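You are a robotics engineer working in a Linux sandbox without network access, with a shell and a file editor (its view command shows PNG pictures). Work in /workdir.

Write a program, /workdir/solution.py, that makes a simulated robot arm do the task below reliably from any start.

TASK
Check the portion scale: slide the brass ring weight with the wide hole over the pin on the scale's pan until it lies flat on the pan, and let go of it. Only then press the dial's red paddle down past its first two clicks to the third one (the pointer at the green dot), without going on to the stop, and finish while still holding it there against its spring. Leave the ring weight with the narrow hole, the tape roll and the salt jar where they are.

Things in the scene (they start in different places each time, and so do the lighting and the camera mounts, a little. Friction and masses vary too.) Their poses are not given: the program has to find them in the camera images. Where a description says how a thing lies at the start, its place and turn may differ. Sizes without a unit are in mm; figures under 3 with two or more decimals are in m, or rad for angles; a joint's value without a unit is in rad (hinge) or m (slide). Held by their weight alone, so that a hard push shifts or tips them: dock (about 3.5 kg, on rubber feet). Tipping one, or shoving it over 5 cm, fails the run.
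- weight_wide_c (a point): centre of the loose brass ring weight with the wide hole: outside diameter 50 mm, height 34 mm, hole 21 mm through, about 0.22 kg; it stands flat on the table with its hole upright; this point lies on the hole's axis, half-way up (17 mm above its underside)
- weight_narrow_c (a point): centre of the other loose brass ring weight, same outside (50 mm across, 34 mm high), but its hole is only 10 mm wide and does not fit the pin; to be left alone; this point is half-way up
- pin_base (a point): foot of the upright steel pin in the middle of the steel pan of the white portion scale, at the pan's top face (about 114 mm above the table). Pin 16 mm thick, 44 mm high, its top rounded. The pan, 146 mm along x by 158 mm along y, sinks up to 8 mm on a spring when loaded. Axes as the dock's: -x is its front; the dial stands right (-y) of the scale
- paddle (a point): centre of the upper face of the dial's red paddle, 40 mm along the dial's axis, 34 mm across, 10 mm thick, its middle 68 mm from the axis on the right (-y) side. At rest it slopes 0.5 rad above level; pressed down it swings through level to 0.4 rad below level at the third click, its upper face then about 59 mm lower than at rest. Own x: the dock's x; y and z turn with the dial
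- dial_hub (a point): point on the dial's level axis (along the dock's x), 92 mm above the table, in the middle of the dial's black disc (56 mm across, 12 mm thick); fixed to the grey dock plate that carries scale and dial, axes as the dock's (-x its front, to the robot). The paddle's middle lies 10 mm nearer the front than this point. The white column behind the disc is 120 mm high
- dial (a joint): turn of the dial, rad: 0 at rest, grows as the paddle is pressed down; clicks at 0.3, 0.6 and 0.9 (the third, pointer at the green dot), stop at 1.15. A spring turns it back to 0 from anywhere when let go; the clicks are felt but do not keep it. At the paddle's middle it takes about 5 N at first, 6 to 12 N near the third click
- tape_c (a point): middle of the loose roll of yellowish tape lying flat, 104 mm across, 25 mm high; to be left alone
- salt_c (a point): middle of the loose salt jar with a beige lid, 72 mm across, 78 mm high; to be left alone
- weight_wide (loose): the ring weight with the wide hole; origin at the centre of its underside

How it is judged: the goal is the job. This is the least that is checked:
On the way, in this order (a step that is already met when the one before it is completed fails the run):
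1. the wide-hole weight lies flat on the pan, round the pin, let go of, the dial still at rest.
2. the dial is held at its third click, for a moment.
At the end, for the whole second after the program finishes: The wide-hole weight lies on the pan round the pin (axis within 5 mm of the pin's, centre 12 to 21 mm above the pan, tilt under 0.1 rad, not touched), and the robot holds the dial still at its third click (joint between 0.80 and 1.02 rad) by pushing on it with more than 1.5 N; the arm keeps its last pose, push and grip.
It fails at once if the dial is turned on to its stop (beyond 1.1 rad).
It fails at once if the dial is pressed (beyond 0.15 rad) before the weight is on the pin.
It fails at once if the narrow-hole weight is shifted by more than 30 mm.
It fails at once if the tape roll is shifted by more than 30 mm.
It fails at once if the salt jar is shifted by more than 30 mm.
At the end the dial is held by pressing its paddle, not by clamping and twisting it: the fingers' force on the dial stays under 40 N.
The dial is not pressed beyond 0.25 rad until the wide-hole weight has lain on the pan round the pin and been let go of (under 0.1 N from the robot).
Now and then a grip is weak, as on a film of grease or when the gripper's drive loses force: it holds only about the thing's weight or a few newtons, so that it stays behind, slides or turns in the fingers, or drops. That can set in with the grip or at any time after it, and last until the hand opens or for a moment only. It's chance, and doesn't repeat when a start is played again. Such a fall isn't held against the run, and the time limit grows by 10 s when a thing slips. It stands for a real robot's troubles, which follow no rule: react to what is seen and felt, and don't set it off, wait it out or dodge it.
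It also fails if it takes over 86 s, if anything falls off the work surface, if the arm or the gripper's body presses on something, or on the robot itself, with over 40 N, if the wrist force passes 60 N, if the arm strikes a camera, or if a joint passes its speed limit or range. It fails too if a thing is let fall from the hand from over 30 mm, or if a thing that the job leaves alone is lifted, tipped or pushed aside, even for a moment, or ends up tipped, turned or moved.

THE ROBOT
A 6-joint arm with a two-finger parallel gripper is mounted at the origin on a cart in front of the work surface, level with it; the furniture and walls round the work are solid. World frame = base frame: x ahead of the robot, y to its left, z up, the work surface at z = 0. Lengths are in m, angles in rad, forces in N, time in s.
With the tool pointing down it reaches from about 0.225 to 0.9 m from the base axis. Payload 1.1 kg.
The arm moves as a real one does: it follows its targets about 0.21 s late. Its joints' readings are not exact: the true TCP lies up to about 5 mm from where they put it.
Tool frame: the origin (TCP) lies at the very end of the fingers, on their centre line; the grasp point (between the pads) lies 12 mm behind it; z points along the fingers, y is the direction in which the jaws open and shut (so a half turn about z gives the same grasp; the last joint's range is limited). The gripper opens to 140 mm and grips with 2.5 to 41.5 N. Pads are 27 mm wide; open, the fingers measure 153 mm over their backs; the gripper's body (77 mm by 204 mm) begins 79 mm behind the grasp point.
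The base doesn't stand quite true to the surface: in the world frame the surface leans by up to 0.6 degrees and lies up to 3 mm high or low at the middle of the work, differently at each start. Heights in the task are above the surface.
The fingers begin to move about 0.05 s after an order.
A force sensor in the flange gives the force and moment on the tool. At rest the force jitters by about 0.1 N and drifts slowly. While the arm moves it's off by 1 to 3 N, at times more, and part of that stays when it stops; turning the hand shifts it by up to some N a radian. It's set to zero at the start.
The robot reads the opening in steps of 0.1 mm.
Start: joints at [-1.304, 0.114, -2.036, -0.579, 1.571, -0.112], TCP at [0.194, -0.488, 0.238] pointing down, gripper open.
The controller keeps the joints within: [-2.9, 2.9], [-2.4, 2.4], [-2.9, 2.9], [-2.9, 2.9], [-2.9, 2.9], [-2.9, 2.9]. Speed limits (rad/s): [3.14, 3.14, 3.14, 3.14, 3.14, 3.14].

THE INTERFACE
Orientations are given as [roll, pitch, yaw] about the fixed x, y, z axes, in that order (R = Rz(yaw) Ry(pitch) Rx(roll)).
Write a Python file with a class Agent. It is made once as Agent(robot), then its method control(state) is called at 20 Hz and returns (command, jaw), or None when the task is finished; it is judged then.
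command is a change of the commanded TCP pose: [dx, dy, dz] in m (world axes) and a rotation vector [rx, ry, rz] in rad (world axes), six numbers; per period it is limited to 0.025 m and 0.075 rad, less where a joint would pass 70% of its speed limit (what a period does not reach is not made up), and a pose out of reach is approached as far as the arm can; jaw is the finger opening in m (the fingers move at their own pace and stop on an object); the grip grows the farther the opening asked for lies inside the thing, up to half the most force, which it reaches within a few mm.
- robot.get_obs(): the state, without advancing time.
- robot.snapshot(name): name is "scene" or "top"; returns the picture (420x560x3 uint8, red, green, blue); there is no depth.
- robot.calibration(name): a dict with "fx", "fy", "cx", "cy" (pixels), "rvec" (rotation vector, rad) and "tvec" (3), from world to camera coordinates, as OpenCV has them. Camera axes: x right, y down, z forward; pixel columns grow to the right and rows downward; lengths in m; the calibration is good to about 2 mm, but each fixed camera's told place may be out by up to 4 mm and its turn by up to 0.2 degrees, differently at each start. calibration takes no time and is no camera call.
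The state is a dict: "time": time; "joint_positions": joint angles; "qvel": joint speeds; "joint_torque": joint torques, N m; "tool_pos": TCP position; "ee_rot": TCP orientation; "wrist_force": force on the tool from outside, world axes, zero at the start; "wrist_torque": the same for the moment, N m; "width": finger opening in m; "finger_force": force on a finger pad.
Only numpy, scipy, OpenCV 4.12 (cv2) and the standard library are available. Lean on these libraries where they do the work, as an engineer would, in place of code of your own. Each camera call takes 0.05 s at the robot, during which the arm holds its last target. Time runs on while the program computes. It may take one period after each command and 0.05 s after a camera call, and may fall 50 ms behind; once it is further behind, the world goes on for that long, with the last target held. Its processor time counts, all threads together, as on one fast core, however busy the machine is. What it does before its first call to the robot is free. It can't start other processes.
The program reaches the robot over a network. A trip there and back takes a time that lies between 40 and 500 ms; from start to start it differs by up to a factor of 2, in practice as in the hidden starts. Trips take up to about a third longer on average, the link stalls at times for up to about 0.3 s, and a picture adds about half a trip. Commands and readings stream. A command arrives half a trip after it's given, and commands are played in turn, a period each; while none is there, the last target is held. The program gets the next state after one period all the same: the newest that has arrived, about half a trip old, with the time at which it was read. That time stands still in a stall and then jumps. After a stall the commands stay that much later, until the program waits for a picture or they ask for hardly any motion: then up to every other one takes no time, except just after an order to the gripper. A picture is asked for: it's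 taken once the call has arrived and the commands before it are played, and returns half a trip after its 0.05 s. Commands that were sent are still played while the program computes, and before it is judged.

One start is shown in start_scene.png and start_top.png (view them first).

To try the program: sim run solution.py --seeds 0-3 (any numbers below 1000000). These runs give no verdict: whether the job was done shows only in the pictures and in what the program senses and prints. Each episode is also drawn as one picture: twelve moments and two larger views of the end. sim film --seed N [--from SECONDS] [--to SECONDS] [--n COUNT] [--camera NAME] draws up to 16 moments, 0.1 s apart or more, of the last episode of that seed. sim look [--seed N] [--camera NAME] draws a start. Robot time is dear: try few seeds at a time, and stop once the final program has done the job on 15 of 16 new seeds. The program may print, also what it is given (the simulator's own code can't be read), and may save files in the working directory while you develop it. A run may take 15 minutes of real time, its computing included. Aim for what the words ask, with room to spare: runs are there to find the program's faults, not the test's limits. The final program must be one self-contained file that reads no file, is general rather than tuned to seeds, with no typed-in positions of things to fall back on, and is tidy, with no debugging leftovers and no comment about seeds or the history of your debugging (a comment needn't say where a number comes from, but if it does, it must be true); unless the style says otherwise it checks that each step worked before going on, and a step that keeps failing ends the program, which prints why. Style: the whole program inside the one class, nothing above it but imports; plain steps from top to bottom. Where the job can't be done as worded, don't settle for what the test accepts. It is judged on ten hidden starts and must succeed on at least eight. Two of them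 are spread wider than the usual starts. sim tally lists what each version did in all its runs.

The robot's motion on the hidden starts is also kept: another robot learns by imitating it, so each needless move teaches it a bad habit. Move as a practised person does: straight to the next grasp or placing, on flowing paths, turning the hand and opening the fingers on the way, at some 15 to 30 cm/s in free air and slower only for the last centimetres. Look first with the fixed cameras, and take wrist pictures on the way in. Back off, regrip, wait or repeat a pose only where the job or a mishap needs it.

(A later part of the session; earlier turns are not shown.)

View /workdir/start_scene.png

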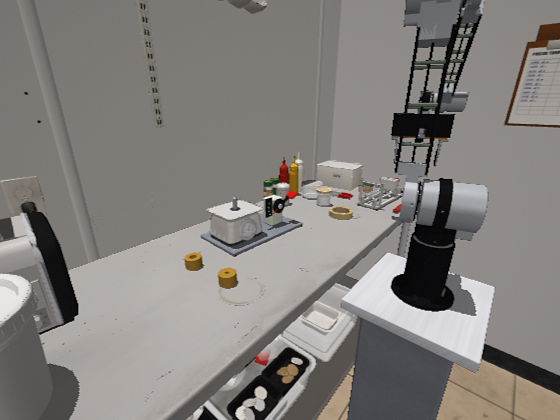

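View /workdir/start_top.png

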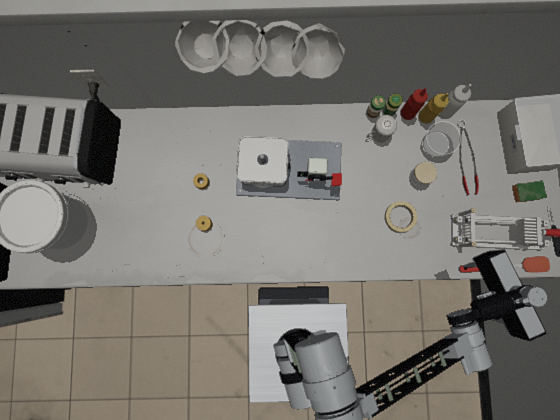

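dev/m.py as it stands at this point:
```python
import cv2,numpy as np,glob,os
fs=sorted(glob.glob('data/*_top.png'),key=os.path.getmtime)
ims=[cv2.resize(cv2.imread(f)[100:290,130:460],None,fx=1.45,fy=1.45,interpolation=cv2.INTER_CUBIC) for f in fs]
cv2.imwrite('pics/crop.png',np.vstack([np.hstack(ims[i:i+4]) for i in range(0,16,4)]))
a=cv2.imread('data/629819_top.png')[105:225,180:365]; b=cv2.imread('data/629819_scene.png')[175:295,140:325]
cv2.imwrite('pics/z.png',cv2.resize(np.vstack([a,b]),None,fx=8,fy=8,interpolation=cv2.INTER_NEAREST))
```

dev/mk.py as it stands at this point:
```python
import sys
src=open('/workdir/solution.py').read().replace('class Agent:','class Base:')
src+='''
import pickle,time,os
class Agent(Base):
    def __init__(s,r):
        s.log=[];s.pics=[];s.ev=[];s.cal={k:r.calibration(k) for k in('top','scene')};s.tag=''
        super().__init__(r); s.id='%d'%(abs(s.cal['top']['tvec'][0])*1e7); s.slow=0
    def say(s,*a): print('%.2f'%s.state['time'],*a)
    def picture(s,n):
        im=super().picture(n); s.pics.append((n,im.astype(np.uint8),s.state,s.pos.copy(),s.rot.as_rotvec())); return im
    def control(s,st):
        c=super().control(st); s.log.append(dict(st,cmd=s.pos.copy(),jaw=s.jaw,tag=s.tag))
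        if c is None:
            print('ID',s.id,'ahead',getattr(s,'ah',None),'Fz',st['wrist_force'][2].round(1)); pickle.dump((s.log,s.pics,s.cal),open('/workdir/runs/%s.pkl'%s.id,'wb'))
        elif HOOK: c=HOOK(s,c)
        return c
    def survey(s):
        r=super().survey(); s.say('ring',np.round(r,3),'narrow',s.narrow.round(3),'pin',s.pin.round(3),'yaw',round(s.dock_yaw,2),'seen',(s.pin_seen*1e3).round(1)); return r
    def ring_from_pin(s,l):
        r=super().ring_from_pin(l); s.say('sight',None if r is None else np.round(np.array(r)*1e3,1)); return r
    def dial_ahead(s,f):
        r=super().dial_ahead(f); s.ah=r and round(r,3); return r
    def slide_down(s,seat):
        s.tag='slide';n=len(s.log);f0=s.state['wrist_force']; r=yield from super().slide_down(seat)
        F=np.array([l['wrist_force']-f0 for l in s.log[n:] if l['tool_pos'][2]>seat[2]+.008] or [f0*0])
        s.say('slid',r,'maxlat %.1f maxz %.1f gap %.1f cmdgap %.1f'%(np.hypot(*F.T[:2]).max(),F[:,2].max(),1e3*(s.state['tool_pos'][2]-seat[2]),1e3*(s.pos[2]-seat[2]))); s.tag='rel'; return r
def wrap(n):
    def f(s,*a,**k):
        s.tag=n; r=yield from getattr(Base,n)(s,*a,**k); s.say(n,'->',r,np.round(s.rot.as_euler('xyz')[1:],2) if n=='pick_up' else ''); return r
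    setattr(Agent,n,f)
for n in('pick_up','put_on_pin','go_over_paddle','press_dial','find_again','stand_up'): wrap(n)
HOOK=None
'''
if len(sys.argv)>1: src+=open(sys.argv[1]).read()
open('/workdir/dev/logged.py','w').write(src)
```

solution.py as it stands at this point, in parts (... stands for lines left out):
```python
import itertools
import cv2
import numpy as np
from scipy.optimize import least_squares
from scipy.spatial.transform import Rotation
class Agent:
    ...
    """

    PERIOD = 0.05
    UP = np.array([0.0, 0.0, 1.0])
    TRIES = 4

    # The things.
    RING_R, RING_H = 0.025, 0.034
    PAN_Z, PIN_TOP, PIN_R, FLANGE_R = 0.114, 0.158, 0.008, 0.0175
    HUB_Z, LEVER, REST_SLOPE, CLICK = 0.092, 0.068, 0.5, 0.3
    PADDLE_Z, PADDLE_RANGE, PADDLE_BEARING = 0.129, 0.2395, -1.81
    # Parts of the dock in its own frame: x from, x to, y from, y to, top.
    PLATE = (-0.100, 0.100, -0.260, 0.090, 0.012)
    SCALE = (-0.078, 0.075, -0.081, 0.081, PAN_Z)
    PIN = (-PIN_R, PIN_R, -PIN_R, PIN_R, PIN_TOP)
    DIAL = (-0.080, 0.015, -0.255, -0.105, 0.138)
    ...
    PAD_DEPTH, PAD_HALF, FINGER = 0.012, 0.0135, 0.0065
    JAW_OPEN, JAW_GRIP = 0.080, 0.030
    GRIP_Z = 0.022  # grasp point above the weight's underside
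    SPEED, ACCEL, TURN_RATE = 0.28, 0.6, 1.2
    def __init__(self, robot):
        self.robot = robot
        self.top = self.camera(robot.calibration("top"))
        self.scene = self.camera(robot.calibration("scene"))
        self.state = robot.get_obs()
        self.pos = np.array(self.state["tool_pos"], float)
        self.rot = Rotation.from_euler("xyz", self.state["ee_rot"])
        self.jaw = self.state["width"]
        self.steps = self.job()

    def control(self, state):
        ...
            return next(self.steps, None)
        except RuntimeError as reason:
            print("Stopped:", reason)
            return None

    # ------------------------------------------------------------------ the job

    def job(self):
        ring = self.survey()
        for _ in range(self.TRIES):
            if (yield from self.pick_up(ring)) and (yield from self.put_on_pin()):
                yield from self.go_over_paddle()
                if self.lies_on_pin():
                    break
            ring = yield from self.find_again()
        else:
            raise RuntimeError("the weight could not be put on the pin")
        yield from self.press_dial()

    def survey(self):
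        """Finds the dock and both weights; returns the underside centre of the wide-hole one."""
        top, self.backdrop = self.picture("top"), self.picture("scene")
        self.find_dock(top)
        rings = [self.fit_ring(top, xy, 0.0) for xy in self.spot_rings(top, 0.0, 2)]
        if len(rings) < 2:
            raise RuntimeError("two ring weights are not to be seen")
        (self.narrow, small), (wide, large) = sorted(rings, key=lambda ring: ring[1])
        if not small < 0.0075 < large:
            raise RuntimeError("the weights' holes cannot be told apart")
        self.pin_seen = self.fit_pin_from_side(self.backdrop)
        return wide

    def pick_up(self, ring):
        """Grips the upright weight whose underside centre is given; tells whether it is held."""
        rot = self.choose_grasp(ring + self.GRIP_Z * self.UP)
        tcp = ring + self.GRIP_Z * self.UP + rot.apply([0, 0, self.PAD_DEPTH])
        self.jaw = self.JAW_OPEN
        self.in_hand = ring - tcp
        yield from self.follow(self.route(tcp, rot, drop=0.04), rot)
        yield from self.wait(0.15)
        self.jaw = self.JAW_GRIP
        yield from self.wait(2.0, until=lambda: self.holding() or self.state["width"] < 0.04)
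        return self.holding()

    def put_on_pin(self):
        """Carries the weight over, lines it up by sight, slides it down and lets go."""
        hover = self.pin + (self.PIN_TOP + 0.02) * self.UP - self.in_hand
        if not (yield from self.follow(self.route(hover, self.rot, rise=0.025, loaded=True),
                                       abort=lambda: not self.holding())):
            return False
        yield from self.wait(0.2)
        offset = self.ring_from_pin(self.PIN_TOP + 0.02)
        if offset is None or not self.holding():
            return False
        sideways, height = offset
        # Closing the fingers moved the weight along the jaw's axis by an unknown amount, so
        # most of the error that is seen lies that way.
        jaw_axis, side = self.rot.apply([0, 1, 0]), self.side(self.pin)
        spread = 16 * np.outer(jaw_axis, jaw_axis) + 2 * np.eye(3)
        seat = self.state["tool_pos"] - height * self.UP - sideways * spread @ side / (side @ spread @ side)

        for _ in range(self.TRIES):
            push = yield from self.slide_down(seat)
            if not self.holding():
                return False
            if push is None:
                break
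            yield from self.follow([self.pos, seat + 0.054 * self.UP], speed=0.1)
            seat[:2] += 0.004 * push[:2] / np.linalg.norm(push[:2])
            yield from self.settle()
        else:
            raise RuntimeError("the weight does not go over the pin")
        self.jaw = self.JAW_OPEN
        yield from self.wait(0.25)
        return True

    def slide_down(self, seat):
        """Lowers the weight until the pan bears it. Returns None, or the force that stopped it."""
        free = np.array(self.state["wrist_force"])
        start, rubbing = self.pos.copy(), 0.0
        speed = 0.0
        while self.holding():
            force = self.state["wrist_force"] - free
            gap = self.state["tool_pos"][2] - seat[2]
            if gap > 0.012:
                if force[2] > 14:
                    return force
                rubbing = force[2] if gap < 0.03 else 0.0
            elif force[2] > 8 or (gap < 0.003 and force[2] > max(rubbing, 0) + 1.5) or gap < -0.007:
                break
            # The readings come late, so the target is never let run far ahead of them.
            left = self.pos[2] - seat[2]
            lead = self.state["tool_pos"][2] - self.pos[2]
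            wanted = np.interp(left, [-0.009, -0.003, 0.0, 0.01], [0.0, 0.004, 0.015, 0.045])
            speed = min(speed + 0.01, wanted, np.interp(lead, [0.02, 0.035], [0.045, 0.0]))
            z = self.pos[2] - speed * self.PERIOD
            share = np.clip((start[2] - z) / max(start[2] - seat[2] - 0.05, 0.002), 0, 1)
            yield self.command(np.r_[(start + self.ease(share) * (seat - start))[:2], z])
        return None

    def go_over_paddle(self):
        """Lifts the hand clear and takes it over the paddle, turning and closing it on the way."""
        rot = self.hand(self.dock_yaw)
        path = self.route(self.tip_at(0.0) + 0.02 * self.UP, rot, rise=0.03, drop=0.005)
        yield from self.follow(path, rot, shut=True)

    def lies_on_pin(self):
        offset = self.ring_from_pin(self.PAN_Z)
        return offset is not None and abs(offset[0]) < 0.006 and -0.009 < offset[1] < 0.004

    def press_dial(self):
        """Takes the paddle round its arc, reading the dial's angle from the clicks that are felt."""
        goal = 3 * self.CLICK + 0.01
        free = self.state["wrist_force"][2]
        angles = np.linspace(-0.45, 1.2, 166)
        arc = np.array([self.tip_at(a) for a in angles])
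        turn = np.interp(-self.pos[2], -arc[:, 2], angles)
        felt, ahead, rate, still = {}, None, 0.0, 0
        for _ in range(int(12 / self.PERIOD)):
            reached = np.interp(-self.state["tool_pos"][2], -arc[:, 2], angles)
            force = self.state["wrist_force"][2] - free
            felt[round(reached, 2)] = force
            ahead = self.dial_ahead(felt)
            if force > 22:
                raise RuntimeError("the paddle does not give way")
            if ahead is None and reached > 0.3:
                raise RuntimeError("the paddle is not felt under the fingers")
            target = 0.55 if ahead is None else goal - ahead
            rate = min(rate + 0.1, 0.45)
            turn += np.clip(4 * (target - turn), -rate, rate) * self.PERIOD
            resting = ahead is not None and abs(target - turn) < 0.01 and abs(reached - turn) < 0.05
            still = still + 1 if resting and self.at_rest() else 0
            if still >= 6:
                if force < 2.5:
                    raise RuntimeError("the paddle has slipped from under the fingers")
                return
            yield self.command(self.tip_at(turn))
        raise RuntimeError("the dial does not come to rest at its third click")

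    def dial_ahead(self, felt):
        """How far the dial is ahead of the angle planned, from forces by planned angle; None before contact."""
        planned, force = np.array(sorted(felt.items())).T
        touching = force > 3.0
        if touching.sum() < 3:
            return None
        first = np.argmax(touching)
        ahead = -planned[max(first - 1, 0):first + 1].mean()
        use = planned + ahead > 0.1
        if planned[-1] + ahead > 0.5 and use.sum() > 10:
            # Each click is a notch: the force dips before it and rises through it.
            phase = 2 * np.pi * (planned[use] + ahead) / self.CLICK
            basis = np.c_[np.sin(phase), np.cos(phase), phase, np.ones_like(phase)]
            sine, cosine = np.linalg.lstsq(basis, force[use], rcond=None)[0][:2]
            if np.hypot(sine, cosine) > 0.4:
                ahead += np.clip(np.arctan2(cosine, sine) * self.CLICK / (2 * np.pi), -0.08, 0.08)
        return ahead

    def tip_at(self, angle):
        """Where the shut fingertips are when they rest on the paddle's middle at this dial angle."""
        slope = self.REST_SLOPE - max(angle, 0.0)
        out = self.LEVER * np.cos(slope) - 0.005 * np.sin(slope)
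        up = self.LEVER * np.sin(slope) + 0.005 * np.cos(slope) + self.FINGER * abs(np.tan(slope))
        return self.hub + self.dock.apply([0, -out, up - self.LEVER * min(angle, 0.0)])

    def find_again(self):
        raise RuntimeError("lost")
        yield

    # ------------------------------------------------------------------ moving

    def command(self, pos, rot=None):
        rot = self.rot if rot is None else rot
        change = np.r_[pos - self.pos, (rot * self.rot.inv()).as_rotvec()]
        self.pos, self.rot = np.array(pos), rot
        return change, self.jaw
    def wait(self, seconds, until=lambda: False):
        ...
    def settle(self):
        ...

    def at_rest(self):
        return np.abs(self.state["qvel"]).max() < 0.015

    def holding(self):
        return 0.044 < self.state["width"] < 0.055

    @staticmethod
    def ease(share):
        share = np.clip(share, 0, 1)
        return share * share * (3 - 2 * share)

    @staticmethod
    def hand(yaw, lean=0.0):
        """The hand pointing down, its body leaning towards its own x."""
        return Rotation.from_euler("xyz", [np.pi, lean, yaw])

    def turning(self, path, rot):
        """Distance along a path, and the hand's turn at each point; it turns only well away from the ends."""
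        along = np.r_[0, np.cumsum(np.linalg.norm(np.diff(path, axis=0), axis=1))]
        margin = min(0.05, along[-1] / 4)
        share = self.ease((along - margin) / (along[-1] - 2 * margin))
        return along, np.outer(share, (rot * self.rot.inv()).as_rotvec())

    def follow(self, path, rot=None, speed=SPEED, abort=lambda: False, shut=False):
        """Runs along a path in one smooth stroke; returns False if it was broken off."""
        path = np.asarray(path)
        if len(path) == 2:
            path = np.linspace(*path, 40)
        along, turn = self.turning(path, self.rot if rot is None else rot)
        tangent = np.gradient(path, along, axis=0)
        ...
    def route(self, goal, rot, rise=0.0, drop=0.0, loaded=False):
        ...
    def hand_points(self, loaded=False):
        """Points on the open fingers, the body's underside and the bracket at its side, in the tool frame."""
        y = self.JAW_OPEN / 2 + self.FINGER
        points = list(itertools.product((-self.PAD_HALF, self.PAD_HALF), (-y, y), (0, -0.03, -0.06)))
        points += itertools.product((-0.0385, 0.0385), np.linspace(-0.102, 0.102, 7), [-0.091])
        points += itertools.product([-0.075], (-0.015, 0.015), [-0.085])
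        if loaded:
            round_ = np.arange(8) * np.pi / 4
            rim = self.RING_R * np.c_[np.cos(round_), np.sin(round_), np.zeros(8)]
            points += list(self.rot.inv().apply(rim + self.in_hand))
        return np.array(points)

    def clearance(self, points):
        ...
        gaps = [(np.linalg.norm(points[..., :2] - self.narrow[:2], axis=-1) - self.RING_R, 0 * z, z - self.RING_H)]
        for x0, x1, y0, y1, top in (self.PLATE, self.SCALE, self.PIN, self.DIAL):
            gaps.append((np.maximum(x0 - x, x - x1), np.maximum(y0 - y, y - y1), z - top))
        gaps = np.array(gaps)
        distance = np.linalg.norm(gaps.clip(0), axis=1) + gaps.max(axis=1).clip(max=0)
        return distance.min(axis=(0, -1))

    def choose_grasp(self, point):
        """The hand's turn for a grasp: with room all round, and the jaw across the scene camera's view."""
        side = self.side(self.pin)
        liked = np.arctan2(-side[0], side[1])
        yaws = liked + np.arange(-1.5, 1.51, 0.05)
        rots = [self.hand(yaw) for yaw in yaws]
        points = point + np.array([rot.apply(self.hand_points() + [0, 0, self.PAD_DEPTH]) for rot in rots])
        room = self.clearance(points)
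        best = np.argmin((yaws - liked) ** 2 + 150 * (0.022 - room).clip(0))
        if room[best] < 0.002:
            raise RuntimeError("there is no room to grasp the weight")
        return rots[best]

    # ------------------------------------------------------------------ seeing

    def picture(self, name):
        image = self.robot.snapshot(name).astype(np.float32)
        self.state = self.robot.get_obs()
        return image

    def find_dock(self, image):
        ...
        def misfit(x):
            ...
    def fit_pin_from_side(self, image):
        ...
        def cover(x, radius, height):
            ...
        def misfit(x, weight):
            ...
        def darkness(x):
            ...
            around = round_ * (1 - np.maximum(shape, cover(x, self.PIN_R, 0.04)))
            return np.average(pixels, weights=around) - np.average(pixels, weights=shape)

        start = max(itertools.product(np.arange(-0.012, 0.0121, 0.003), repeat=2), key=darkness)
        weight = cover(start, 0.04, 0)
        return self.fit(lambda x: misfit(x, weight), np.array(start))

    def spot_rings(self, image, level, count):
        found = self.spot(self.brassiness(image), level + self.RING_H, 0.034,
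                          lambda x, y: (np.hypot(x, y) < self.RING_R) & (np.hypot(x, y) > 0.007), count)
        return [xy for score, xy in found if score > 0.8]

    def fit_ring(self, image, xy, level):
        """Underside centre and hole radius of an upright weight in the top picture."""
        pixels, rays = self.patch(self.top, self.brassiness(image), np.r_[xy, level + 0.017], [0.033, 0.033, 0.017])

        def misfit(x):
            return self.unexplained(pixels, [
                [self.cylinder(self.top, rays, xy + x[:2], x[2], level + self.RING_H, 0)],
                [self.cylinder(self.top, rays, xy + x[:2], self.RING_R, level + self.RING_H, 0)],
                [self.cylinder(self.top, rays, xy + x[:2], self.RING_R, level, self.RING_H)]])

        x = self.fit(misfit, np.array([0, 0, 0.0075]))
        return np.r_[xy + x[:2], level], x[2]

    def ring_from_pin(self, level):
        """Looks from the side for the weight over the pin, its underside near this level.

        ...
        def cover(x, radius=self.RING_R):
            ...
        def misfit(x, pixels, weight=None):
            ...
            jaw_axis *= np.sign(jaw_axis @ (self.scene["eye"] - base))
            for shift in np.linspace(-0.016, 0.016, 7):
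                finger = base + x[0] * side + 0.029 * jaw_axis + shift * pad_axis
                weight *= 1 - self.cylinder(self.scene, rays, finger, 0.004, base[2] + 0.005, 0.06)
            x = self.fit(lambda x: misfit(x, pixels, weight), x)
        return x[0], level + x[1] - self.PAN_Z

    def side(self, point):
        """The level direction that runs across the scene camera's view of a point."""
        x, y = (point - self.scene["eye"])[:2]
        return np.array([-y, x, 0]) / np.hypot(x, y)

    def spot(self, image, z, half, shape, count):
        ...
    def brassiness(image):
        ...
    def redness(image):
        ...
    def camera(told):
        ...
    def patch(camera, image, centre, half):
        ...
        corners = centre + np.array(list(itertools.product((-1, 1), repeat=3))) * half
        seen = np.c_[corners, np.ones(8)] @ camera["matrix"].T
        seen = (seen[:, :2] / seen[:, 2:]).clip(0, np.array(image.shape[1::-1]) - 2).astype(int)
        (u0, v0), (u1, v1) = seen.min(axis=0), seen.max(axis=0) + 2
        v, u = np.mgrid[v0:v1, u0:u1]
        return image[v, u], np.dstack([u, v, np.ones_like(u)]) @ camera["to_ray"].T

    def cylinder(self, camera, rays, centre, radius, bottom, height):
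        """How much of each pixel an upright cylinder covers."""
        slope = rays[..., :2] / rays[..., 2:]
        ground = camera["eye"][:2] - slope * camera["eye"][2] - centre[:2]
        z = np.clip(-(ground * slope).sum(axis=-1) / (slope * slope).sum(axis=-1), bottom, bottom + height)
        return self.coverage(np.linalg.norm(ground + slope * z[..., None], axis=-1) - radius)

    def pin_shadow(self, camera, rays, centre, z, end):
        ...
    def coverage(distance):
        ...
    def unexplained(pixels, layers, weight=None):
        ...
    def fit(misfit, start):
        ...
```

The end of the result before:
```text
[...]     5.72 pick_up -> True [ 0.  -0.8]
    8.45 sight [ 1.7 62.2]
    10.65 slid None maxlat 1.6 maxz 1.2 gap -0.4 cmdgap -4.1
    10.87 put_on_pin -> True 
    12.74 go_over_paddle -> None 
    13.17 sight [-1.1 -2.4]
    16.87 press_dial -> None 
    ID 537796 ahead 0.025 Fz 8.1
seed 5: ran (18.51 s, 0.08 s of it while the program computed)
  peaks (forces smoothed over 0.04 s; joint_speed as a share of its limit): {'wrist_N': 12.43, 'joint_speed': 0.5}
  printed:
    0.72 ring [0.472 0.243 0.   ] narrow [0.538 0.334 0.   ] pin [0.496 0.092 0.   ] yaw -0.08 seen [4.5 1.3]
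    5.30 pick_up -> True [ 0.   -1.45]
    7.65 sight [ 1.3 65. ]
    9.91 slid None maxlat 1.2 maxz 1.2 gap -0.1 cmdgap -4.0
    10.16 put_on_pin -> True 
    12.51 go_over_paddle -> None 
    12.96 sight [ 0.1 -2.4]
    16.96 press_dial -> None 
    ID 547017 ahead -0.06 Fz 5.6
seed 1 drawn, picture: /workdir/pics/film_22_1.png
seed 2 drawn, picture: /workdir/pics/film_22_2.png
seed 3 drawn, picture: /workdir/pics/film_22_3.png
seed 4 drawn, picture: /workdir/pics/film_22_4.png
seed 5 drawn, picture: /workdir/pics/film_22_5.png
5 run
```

```bash
cd /workdir; cat > dev/pl.py <<'E'
import pickle,sys,numpy as np,cv2
ids=sys.argv[1:]; T=[]
for i in ids:
    L,P,c=pickle.load(open(f'runs/{i}.pkl','rb')); L=[l for l in L if l['tag']=='press_dial']
    z=np.array([l['tool_pos'][2] for l in L])*1e3; F=np.array([l['wrist_force'][2] for l in L]); zc=np.array([l['cmd'][2] for l in L])*1e3
    im=np.full((260,900,3),255,np.uint8)
    for k in range(60,160,10): cv2.line(im,((155-k)*6,0),((155-k)*6,260),(220,220,220)); cv2.putText(im,str(k),((155-k)*6,255),0,.4,(0,0,0))
    cv2.polylines(im,[np.c_[(155-z)*6,220-(F-F[0])*17].astype(np.int32)],0,(0,0,255),1); cv2.putText(im,i,(5,15),0,.5,(0,0,0))
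    for y,col in((z,(255,0,0)),(zc,(0,150,0))): cv2.polylines(im,[np.c_[620+np.arange(len(z))*2.5,250-(y-60)*2.5].astype(np.int32)],0,col,1)
    T.append(im)
if len(T)%2:T.append(T[0]*0)
cv2.imwrite('pics/z.png',np.hstack([np.vstack(T[::2]),np.vstack(T[1::2])]))
E
python dev/pl.py 501426 629819 566268 537796 547017
```

View /workdir/pics/z.png

View /workdir/pics/film_22_3.png

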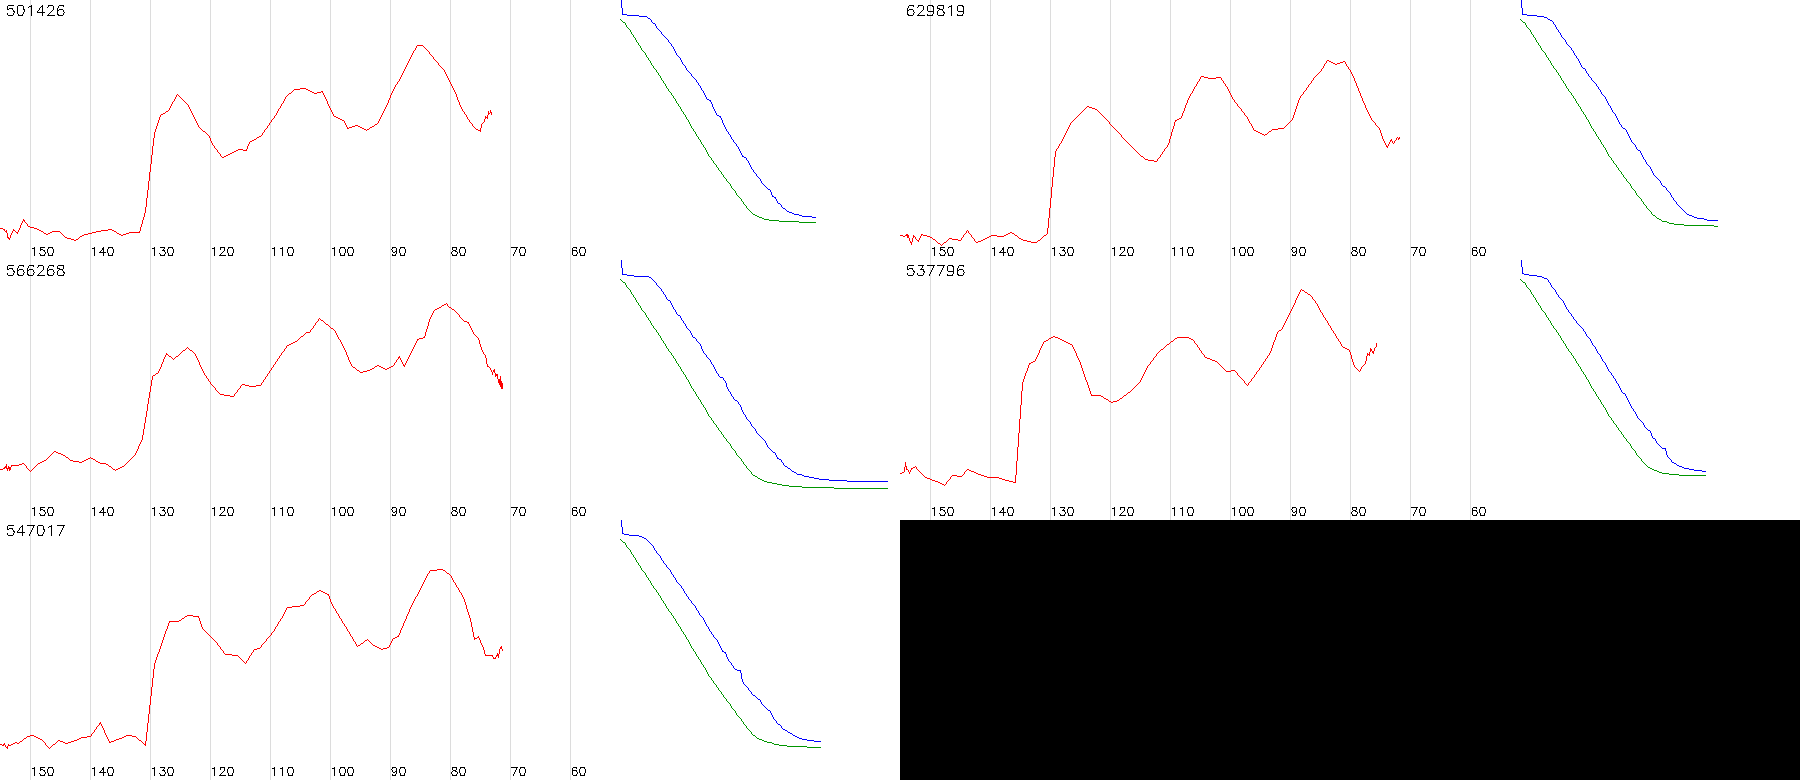

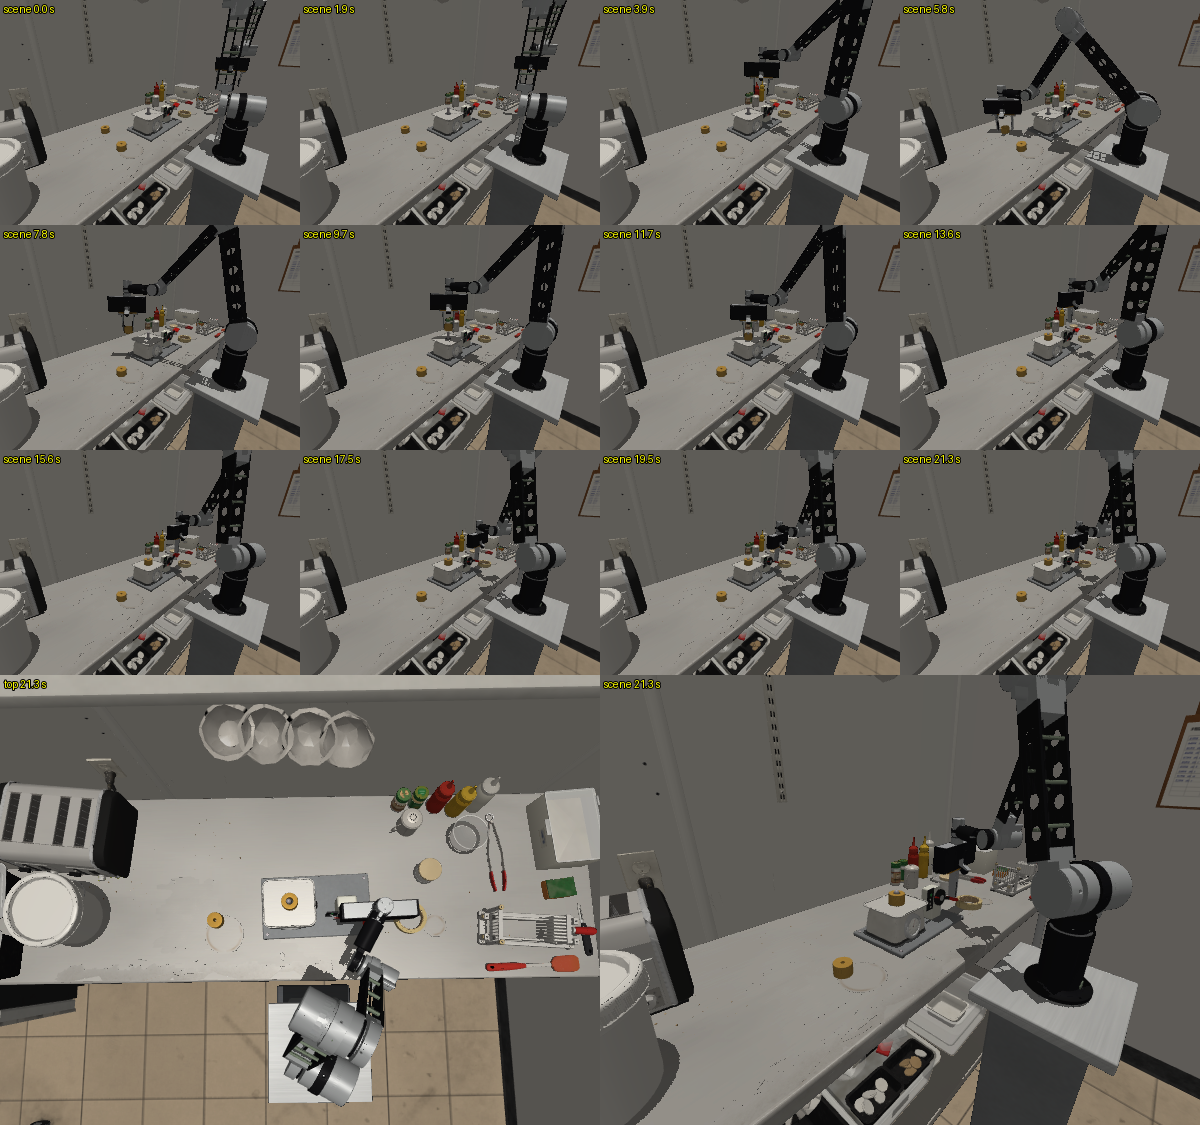

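```bash
cd /workdir; python - <<'E'
s=open('solution.py').read()
def between(a,b,new):
    global s
    i=s.index(a); j=s.index(b,i); s=s[:i]+new+s[j:]
def rep(a,b):
    global s
    assert s.count(a)==1,a
    s=s.replace(a,b)
between('    def job(self):','    def go_over_paddle','''    def job(self):
        ring = self.survey()
        for _ in range(self.TRIES):
            if ring is None or ((yield from self.pick_up(ring)) and (yield from self.put_on_pin())):
                yield from self.go_over_paddle()
                if self.lies_on_pin():
                    break
            ring = yield from self.find_again()
        else:
            raise RuntimeError("the weight could not be put on the pin")
        yield from self.press_dial()

    def survey(self):
        """Finds the dock and both weights; returns the underside centre of the wide-hole one."""
        self.first_top, self.backdrop = self.picture("top"), self.picture("scene")
        self.find_dock(self.first_top)
        self.pin_seen = self.fit_pin_from_side(self.backdrop)
        spots = self.spot(self.brassiness(self.first_top), self.RING_H, 0.034, self.upright_shape, 2)
        rings = [self.fit_ring(self.first_top, xy, 0.0) for score, xy in spots if score > 0.8]
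        if len(rings) < 2:
            raise RuntimeError("two ring weights are not to be seen")
        (self.narrow, small), (self.home, large) = sorted(rings, key=lambda ring: ring[1])
        if not small < self.HOLE_BETWEEN < large:
            raise RuntimeError("the weights' holes cannot be told apart")
        return self.home

    def pick_up(self, ring):
        """Grips the upright weight whose underside centre is given; tells whether it is held."""
        tcp, rot = self.choose_grasp(ring + self.GRIP_Z * self.UP, self.yaws(ring), (0.0, -0.35, 0.35))
        self.in_hand = ring - tcp
        return (yield from self.grip(tcp, rot))

    def grip(self, tcp, rot):
        self.jaw = self.JAW_OPEN
        yield from self.follow(self.route(tcp, rot, drop=0.04), rot)
        yield from self.wait(0.15)
        self.jaw = self.JAW_GRIP
        yield from self.wait(2.0, until=lambda: self.state["width"] < 0.04
                             or (self.holding() and self.state["finger_force"] > 0.5))
        return self.holding()

    def carry(self, tcp, rot):
        """Takes the held weight to a hand pose; tells whether it is still held."""
        rise = 0.025 if self.pos[2] < self.PAN_Z else 0.05
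        yield from self.follow(self.route(tcp, rot, rise=rise, loaded=True), rot, abort=lambda: not self.holding())
        yield from self.wait(0.2)
        return self.holding()

    def put_on_pin(self):
        """Carries the weight over, lines it up by sight, slides it down and lets go."""
        level = self.PIN_TOP + 0.02
        if not (yield from self.carry(self.pin + level * self.UP - self.in_hand, self.rot)):
            return False
        sideways, height = self.ring_from_pin(level) or (0.0, level - self.PAN_Z)
        # Closing the fingers moved the weight along the jaw's axis by an unknown amount, so
        # most of the error that is seen lies that way.
        jaw_axis, side = self.rot.apply([0, 1, 0]), self.side(self.pin)
        spread = 16 * np.outer(jaw_axis, jaw_axis) + 2 * np.eye(3)
        seat = self.state["tool_pos"] - height * self.UP - sideways * spread @ side / (side @ spread @ side)

        for _ in range(3):
            push = yield from self.slide_down(seat)
            if not self.holding():
                return False
            if push is None:
                yield from self.let_go()
                return True
            # Caught on the pin's rounded top, which pushes the weight the way it has to go.
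            yield from self.follow([self.pos, seat + 0.054 * self.UP], speed=0.1)
            yield from self.settle()
            seat[:2] += 0.005 * push[:2] / np.linalg.norm(push[:2])
        self.in_hand = self.pin + self.PAN_Z * self.UP - seat
        yield from self.set_down(self.home - self.in_hand, self.rot)
        return False

    def slide_down(self, seat):
        """Lowers the weight until it is borne near the seat. Returns None, or the force that stopped it high up."""
        free, start = np.array(self.state["wrist_force"]), self.pos.copy()
        pin_height = self.PIN_TOP - self.PAN_Z
        speed = rubbing = 0.0
        for _ in range(round(8 / self.PERIOD)):
            force = self.state["wrist_force"] - free
            gap, left = self.state["tool_pos"][2] - seat[2], self.pos[2] - seat[2]
            if gap > 0.006:
                rubbing = max(force[2], 0.0)
            if force[2] > 12 and gap > 0.025:
                return force
            if force[2] > 12 or (gap < 0.003 and force[2] > rubbing + 1.5) or gap < -0.007 or not self.holding():
                break
            # The readings come late, so the target is never let run far ahead of them.
            lead = min(gap, pin_height) - left
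            speed = min(speed + 0.02, np.interp(lead, [0.012, 0.024], [0.06, 0.0]),
                        np.interp(left, [-0.011, -0.003, 0.0, 0.012], [0.0, 0.004, 0.015, 0.06]))
            z = self.pos[2] - speed * self.PERIOD
            share = self.ease((start[2] - z) / max(start[2] - seat[2] - pin_height - 0.004, 0.002))
            yield self.command(np.r_[(start + share * (seat - start))[:2], z])
        return None

    def let_go(self):
        self.jaw = self.JAW_OPEN
        yield from self.wait(0.25)

''')
between('    def press_dial','    def dial_ahead','''    def press_dial(self):
        """Takes the paddle round its arc, reading the dial's angle from the clicks that are felt."""
        goal, give = 3 * self.CLICK + 0.01, 0.04  # give: the angle lost as the arm yields to the spring
        free = self.state["wrist_force"][2]
        angles = np.linspace(-0.45, 1.2, 166)
        depths = [-self.tip_at(angle)[2] for angle in angles]
        turn = np.interp(-self.pos[2], depths, angles)
        felt, rate, still = {}, 0.0, 0
        for _ in range(round(15 / self.PERIOD)):
            reached = np.interp(-self.state["tool_pos"][2], depths, angles)
            force = felt[round(reached, 2)] = self.state["wrist_force"][2] - free
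            ahead = self.dial_ahead(felt)
            if force > 22:
                raise RuntimeError("the paddle does not give way")
            if ahead is None and reached > 0.3:
                raise RuntimeError("the paddle is not felt under the fingers")
            target = 0.55 if ahead is None else goal - ahead + give
            arrived = ahead is not None and abs(target - turn) < 0.01 and abs(turn - reached) < 0.12
            still = still + 1 if arrived and self.at_rest() else 0
            if still >= 6:
                if force < 2.0:
                    raise RuntimeError("the paddle has slipped from under the fingers")
                if abs(reached + ahead - goal) < 0.035:
                    return
                give, still = np.clip(turn - reached, 0.0, 0.1), -10
            rate = min(rate + 0.1, 0.5)
            turn += np.clip(5 * (target - turn), -rate, rate) * self.PERIOD
            yield self.command(self.tip_at(turn))
        raise RuntimeError("the dial does not come to rest at its third click")

''')
between('    def find_again','    # ------------------------------------------------------------------ moving','''    # ------------------------------------------------------------------ after a slip

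    def find_again(self):
        """Returns the underside centre of the lost weight, upright again, or None if it is on the pin."""
        for _ in range(self.TRIES):
            ring, axis = yield from self.look_for_ring()
            if axis is not None:
                yield from self.stand_up(ring, axis)
            elif ring[2] == self.PAN_Z and np.linalg.norm((ring - self.pin)[:2]) < 0.006:
                return None
            else:
                return ring
        raise RuntimeError("the weight cannot be stood upright")

    def look_for_ring(self):
        """Looks from above until the weight is seen lying still, drawing the arm aside if it is in the way."""
        self.jaw = self.JAW_OPEN
        yield from self.wait(0.2)
        asides = [self.hub + 0.13 * self.UP, self.start]
        seen = self.locate_ring(self.picture("top")) if self.pos[2] > self.PAN_Z else None
        for _ in range(12):
            if seen is None:
                if not asides:
                    raise RuntimeError("the weight is lost from sight")
                rot = self.hand(self.rot.as_euler("xyz")[2])
                yield from self.follow(self.route(asides.pop(0), rot, rise=0.04), rot)
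            elif seen[1] is None:
                return seen
            before, seen = seen, self.locate_ring(self.picture("top"))
            if before and seen and np.linalg.norm(before[0] - seen[0]) < 0.003:
                return seen
        raise RuntimeError("the weight does not come to rest")

    def stand_up(self, ring, axis):
        """Grips the weight that lies on its side, and sets it down turned so far that it settles on its face."""
        tilt, yaws = 0.55, self.yaws(ring)
        yaw = yaws[0] + (axis - yaws[0]) % np.pi
        tcp, rot = self.choose_grasp(ring + (self.RING_R - 0.003) * self.UP, [yaw], (-tilt, tilt))
        if (yield from self.grip(tcp, rot)):
            lean = -np.sign(rot.as_euler("xyz")[1]) * tilt
            self.in_hand = ring - tcp
            yield from self.set_down(*self.choose_grasp(self.home + 0.022 * self.UP, self.yaws(self.home), [lean]))

    def set_down(self, tcp, rot):
        """Puts the held weight down on the table, with the hand about at this pose."""
        if (yield from self.carry(tcp + 0.025 * self.UP, rot)):
            yield from self.settle()
            yield from self.slide_down(tcp)
        yield from self.let_go()

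''')
between('    def choose_grasp','    # ------------------------------------------------------------------ seeing','''    @staticmethod
    def yaws(point):
        """Hand yaws for every direction of the jaw at a point, within the last joint's range."""
        return np.arctan2(point[1], point[0]) - 2.6 + np.arange(0, np.pi, 0.05)

    def choose_grasp(self, point, yaws, leans):
        """TCP and turn for a grasp at a point: with room all round, upright, the jaw across the scene camera's view."""
        yaw, lean = np.array(list(itertools.product(yaws, leans))).T
        rots = self.hand(yaw, lean)
        tcps = point + np.outer(0.008 * abs(lean), self.UP) + rots.apply([0, 0, self.PAD_DEPTH])
        points = tcps[:, None] + self.hand_points() @ rots.as_matrix().transpose(0, 2, 1)
        room = self.clearance(points)
        side = self.side(self.pin)
        cost = (yaw - np.arctan2(-side[0], side[1])) ** 2 + 4 * abs(lean) + 150 * (0.02 - room).clip(0)
        cost += 2 * self.over_furniture(point + 1.2 * (points - point)).any(axis=1)
        best = np.argmin(cost + 100 * (room < 0.002))
        if room[best] < 0.002:
            raise RuntimeError("there is no room to grasp the weight")
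        return tcps[best], rots[best]

''')
rep('''        return Rotation.from_euler("xyz", [np.pi, lean, yaw])''','''        return Rotation.from_euler("xyz", np.stack(np.broadcast_arrays(np.pi, lean, yaw), axis=-1))''')
between('    def spot_rings','    def fit_ring','''    def locate_ring(self, image):
        """Finds the wide-hole weight wherever it has fallen, as brass that was not there at first.

        Returns the point under its centre and, if it lies on its side, the yaw of its axis; None if not seen.
        """
        before = self.brassiness(self.first_top)
        hole = np.zeros(before.shape, np.uint8)
        cv2.circle(hole, self.pixel(self.top, self.home + 0.017 * self.UP).tolist(), 12, 1, -1)
        new = (self.brassiness(image) - cv2.inpaint(before, hole, 3, cv2.INPAINT_NS)).clip(0)
        new = np.where(new > 12, new, np.indices(new.shape).sum(axis=0) % 7).astype(np.float32)

        finds = [(*find, None) for find in self.spot(new, self.RING_H, 0.036, self.upright_shape, 2)]
        for axis in np.arange(0, np.pi, np.pi / 18):
            c, s = np.cos(axis), np.sin(axis)
            finds += [(*find, axis) for find in self.spot(
                new, self.RING_H, 0.036, lambda x, y: (abs(c * x + s * y) < 0.018) & (abs(c * y - s * x) < 0.024), 1)]
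        finds.sort(key=lambda find: -find[0])
        for rank, (score, xy, axis) in enumerate(finds):
            if score < 0.8 or any(np.linalg.norm(xy - better[1]) < 0.03 for better in finds[:rank]):
                continue
            eye = self.top["eye"]
            for x0, x1, y0, y1, level in (self.SCALE, self.PLATE, (-np.inf, np.inf, -np.inf, np.inf, 0.0)):
                z = level + (self.RING_H if axis is None else self.RING_R)
                at = eye[:2] + (xy - eye[:2]) * (eye[2] - z) / (eye[2] - self.RING_H)
                x, y, _ = self.dock.inv().apply(np.r_[at, 0] - self.pin)
                if x0 < x < x1 and y0 < y < y1:
                    break
            if axis is not None:
                return np.r_[at, level], axis
            ring, hole = self.fit_ring(image, at, level)
            if hole > self.HOLE_BETWEEN or level > 0:
                return ring, None
            self.narrow = ring
        return None

    def upright_shape(self, x, y):
        return (np.hypot(x, y) < self.RING_R) & (np.hypot(x, y) > self.HOLE_BETWEEN)

''')
rep('''    def side(self, point):''','''    def over_furniture(self, points):
        """Which points are over something far darker than the table, even in shade, in the first top picture."""
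        u, v = np.moveaxis(self.pixel(self.top, points * [1, 1, 0.5]), -1, 0)
        grey = self.first_top[v, u].mean(axis=-1)
        return grey < 0.3 * np.median(grey)

    def side(self, point):''')
between('''    @staticmethod
    def patch''','    def cylinder','''    @staticmethod
    def pixel(camera, points):
        """Column and row of world points, kept within the picture."""
        seen = points @ camera["matrix"][:, :3].T + camera["matrix"][:, 3]
        return (seen[..., :2] / seen[..., 2:]).clip(0, [558, 418]).astype(int)

    def patch(self, camera, image, centre, half):
        """The pixels that show a box in the world, and their rays."""
        seen = self.pixel(camera, centre + np.array(list(itertools.product((-1, 1), repeat=3))) * half)
        (u0, v0), (u1, v1) = seen.min(axis=0), seen.max(axis=0) + 2
        v, u = np.mgrid[v0:v1, u0:u1]
        return image[v, u], np.dstack([u, v, np.ones_like(u)]) @ camera["to_ray"].T

''')
rep("    RING_R, RING_H = 0.025, 0.034\n","    RING_R, RING_H = 0.025, 0.034\n    HOLE_BETWEEN = 0.0075  # a radius between those of the two holes\n")
rep("np.array([0, 0, 0.0075])","np.array([0, 0, self.HOLE_BETWEEN])")
rep('''        self.pos = np.array(self.state["tool_pos"], float)''','''        self.start = self.pos = np.array(self.state["tool_pos"], float)''')
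rep("(-self.PAD_HALF, self.PAD_HALF), (-y, y)","(-self.PAD_HALF, 0, self.PAD_HALF), (-y, y)")
open('solution.py','w').write(s)
m=open('dev/mk.py').read()
m=m.replace("            print('ID'","            s.picture('scene')\n            print('ID'")
m=m.replace("    def dial_ahead","    def locate_ring(s,i):\n        r=super().locate_ring(i); s.say('locate',r); return r\n    def dial_ahead")
open('dev/mk.py','w').write(m)
E
cat > dev/ang.py <<'E'
# independent check of the final dial angle: red pointer+paddle model fitted to first and last scene picture
import sys,pickle,numpy as np,cv2,glob,os
sys.path.insert(0,'/workdir'); from solution import Agent
from scipy.optimize import least_squares
class R:
    def __init__(s,P,c): s.P=P;s.c=c
    def calibration(s,n): return s.c[n]
    def snapshot(s,n): return [p for p in s.P if p[0]==n][0][1]
    def get_obs(s): return dict(tool_pos=np.array([.194,-.487,.238]),ee_rot=[np.pi,0,-1.19],width=.14)
T=[]
for f in sorted(glob.glob('runs/*.pkl'),key=os.path.getmtime)[-int(sys.argv[1]):]:
    L,P,c=pickle.load(open(f,'rb')); a=Agent(R(P,c)); a.survey()
    hub=a.hub+a.pin_seen[0]*a.side(a.pin)+[0,0,a.pin_seen[1]]+a.dock.apply([.002,0,0])
    st=.0005; M=np.c_[a.dock.apply([0,-st,0]),[0,0,-st],hub+a.dock.apply([0,.08,.06])]; H=a.scene['matrix']@np.vstack([M,[0,0,1]])
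    v=[cv2.warpPerspective(im,H,(360,240),flags=cv2.INTER_CUBIC|cv2.WARP_INVERSE_MAP) for im in(P[1][1],P[-1][1])]
    ang=[]
    for x in v:
        r=a.redness(x.astype(np.float32))[:,:175]; r=(r-.35*r.max()).clip(0); m=cv2.moments(r); ang.append((m['m10']/m['m00'],m['m01']/m['m00'],.5*np.arctan2(2*m['mu11'],m['mu20']-m['mu02'])))
    d=(ang[0][1]-ang[1][1])*st
    print(f,'pointer axis turn %.2f'%(ang[1][2]-ang[0][2]),'centroid rise %.1f mm'%(d*1e3))
    T.append(np.vstack(v))
while len(T)%5:T.append(T[0]*0)
cv2.imwrite('pics/z.png',np.vstack([np.hstack(T[i:i+5]) for i in range(0,len(T),5)])[:,:,::-1])
E
python dev/mk.py; sim run dev/logged.py --seeds 6-13 | grep -v drawn; python dev/ang.py 8
```

View /workdir/pics/z.png

```text
seed 6: ran (17.6 s, 0.17 s of it while the program computed)
  peaks (forces smoothed over 0.04 s; joint_speed as a share of its limit): {'wrist_N': 11.48, 'joint_speed': 0.52}
  printed:
    0.61 ring [0.469 0.23  0.   ] narrow [0.598 0.295 0.   ] pin [0.51 0.04 0.  ] yaw -0.05 seen [2.3 4.2]
    5.23 pick_up -> True [ 0.   -0.89]
    7.54 sight [ 3.  65.5]
    9.54 slid None maxlat 1.0 maxz 0.9 gap 0.8 cmdgap -3.6
    9.79 put_on_pin -> True 
    11.78 go_over_paddle -> None 
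    12.18 sight [ 1.  -1.7]
    15.82 press_dial -> None 
    ID 296115 ahead -0.004 Fz 8.7
seed 7: ran (20.56 s, 0.07 s of it while the program computed)
  peaks (forces smoothed over 0.04 s; joint_speed as a share of its limit): {'wrist_N': 11.81, 'joint_speed': 0.54}
  printed:
    1.00 ring [0.613 0.316 0.   ] narrow [0.381 0.331 0.   ] pin [0.491 0.026 0.   ] yaw -0.11 seen [-3.4 -2.4]
    6.05 pick_up -> True [ 0.   -0.82]
    9.00 sight [ 6.3 67.1]
    11.62 slid None maxlat 7.5 maxz 3.3 gap -1.6 cmdgap -5.0
    11.90 put_on_pin -> True 
    13.79 go_over_paddle -> None 
    14.62 sight [-0.8 -2.4]
    18.41 press_dial -> None 
    ID 319324 ahead -0.037 Fz 6.7
seed 8: ran (26.0 s, 0.2 s of it while the program computed)
  peaks (forces smoothed over 0.04 s; joint_speed as a share of its limit): {'wrist_N': 11.93, 'joint_speed': 0.5}
  printed:
    0.71 ring [0.372 0.283 0.   ] narrow [0.543 0.285 0.   ] pin [0.588 0.095 0.   ] yaw 0.11 seen [3.1 2.9]
    5.37 pick_up -> True [ 0.  -0.7]
    6.42 put_on_pin -> False 
    7.02 locate None
    9.68 locate (array([0.37326113, 0.28250279, 0.        ]), None)
    9.68 find_again -> [0.37326113 0.28250279 0.        ] 
    13.03 pick_up -> True [ 0.  -0.7]
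    15.61 sight [ 1.3 63.7]
    17.90 slid None maxlat 1.0 maxz 1.1 gap -1.5 cmdgap -4.6
    18.16 put_on_pin -> True 
    20.11 go_over_paddle -> None 
    20.62 sight [ 1.  -2.3]
    24.18 press_dial -> None 
    ID 521661 ahead -0.038 Fz 7.2
seed 9: ran (28.79 s, 0.35 s of it while the program computed)
  peaks (forces smoothed over 0.04 s; joint_speed as a share of its limit): {'wrist_N': 11.89, 'joint_speed': 0.5}
  printed:
    0.92 ring [0.492 0.358 0.   ] narrow [0.531 0.284 0.   ] pin [0.506 0.022 0.   ] yaw 0.11 seen [-6.3 -3.3]
    6.12 pick_up -> True [-0.   -0.87]
    7.21 put_on_pin -> False 
    8.01 locate None
    11.13 locate (array([0.50216911, 0.36474666, 0.        ]), None)
    11.13 find_again -> [0.50216911 0.36474666 0.        ] 
    14.95 pick_up -> True [ 0.   -0.87]
    17.91 sight [ 7.1 63.7]
    20.14 slid None maxlat 1.5 maxz 0.5 gap 0.1 cmdgap -4.1
    20.41 put_on_pin -> True 
    22.44 go_over_paddle -> None 
    23.10 sight [ 1.3 -3.5]
    26.76 press_dial -> None 
    ID 599189 ahead -0.028 Fz 7.6
seed 10: ran (18.07 s, 0.18 s of it while the program computed)
  peaks (forces smoothed over 0.04 s; joint_speed as a share of its limit): {'wrist_N': 12.68, 'joint_speed': 0.5}
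  printed:
    0.67 ring [0.543 0.296 0.   ] narrow [0.402 0.325 0.   ] pin [0.595 0.088 0.   ] yaw -0.14 seen [-1.   1.8]
    5.68 pick_up -> True [ 0.  -0.7]
    8.09 sight [ 5.  65.8]
    10.19 slid None maxlat 1.7 maxz 1.1 gap 0.0 cmdgap -3.9
    10.42 put_on_pin -> True 
    12.25 go_over_paddle -> None 
    12.66 sight [-0.6 -2.3]
    16.25 press_dial -> None 
    ID 403621 ahead -0.019 Fz 9.4
seed 11: ran (18.06 s, 0.11 s of it while the program computed)
  peaks (forces smoothed over 0.04 s; joint_speed as a share of its limit): {'wrist_N': 11.66, 'joint_speed': 0.53}
  printed:
    0.58 ring [0.407 0.279 0.   ] narrow [0.603 0.295 0.   ] pin [ 0.521 -0.033  0.   ] yaw -0.19 seen [ 3.2 -2.4]
    5.20 pick_up -> True [-0.   -0.85]
    7.96 sight [-1.2 60.9]
    10.12 slid None maxlat 1.2 maxz 1.3 gap -1.5 cmdgap -4.4
    10.37 put_on_pin -> True 
    12.27 go_over_paddle -> None 
    12.63 sight [ 0.4 -1.3]
    16.29 press_dial -> None 
    ID 466271 ahead -0.053 Fz 5.3
seed 12: ran (18.55 s, 0.12 s of it while the program computed)
  peaks (forces smoothed over 0.04 s; joint_speed as a share of its limit): {'wrist_N': 12.63, 'joint_speed': 0.5}
  printed:
    0.62 ring [0.547 0.412 0.   ] narrow [0.429 0.263 0.   ] pin [0.649 0.034 0.   ] yaw -0.12 seen [-3.3  3.9]
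    5.91 pick_up -> True [ 0.   -0.75]
    8.81 sight [ 5.7 61.3]
    10.83 slid None maxlat 1.1 maxz 0.8 gap 0.4 cmdgap -3.8
    11.07 put_on_pin -> True 
    12.88 go_over_paddle -> None 
    13.36 sight [-0.8 -2.1]
    16.77 press_dial -> None 
    ID 294032 ahead 0.016 Fz 9.9
seed 13: ran (18.77 s, 0.11 s of it while the program computed)
  peaks (forces smoothed over 0.04 s; joint_speed as a share of its limit): {'wrist_N': 12.22, 'joint_speed': 0.53}
  printed:
    0.68 ring [0.504 0.372 0.   ] narrow [0.355 0.383 0.   ] pin [0.533 0.03  0.   ] yaw -0.1 seen [-3.9  0.8]
    5.74 pick_up -> True [ 0.   -0.81]
    8.53 sight [ 5.2 66. ]
    10.59 slid None maxlat 1.0 maxz 1.0 gap 0.7 cmdgap -3.7
    10.85 put_on_pin -> True 
    12.74 go_over_paddle -> None 
    13.19 sight [-0.1 -2.2]
    16.93 press_dial -> None 
    ID 648621 ahead -0.035 Fz 7.8
8 run
runs/296115.pkl pointer axis turn 0.78 centroid rise 27.7 mm
runs/319324.pkl pointer axis turn 0.81 centroid rise 25.2 mm
runs/403621.pkl pointer axis turn 0.84 centroid rise 25.7 mm
runs/466271.pkl pointer axis turn 0.72 centroid rise 24.4 mm
runs/521661.pkl pointer axis turn 0.84 centroid rise 25.5 mm
runs/599189.pkl pointer axis turn 1.06 centroid rise 26.7 mm
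runs/294032.pkl pointer axis turn 1.09 centroid rise 28.4 mm
runs/648621.pkl pointer axis turn 0.82 centroid rise 24.6 mm
```

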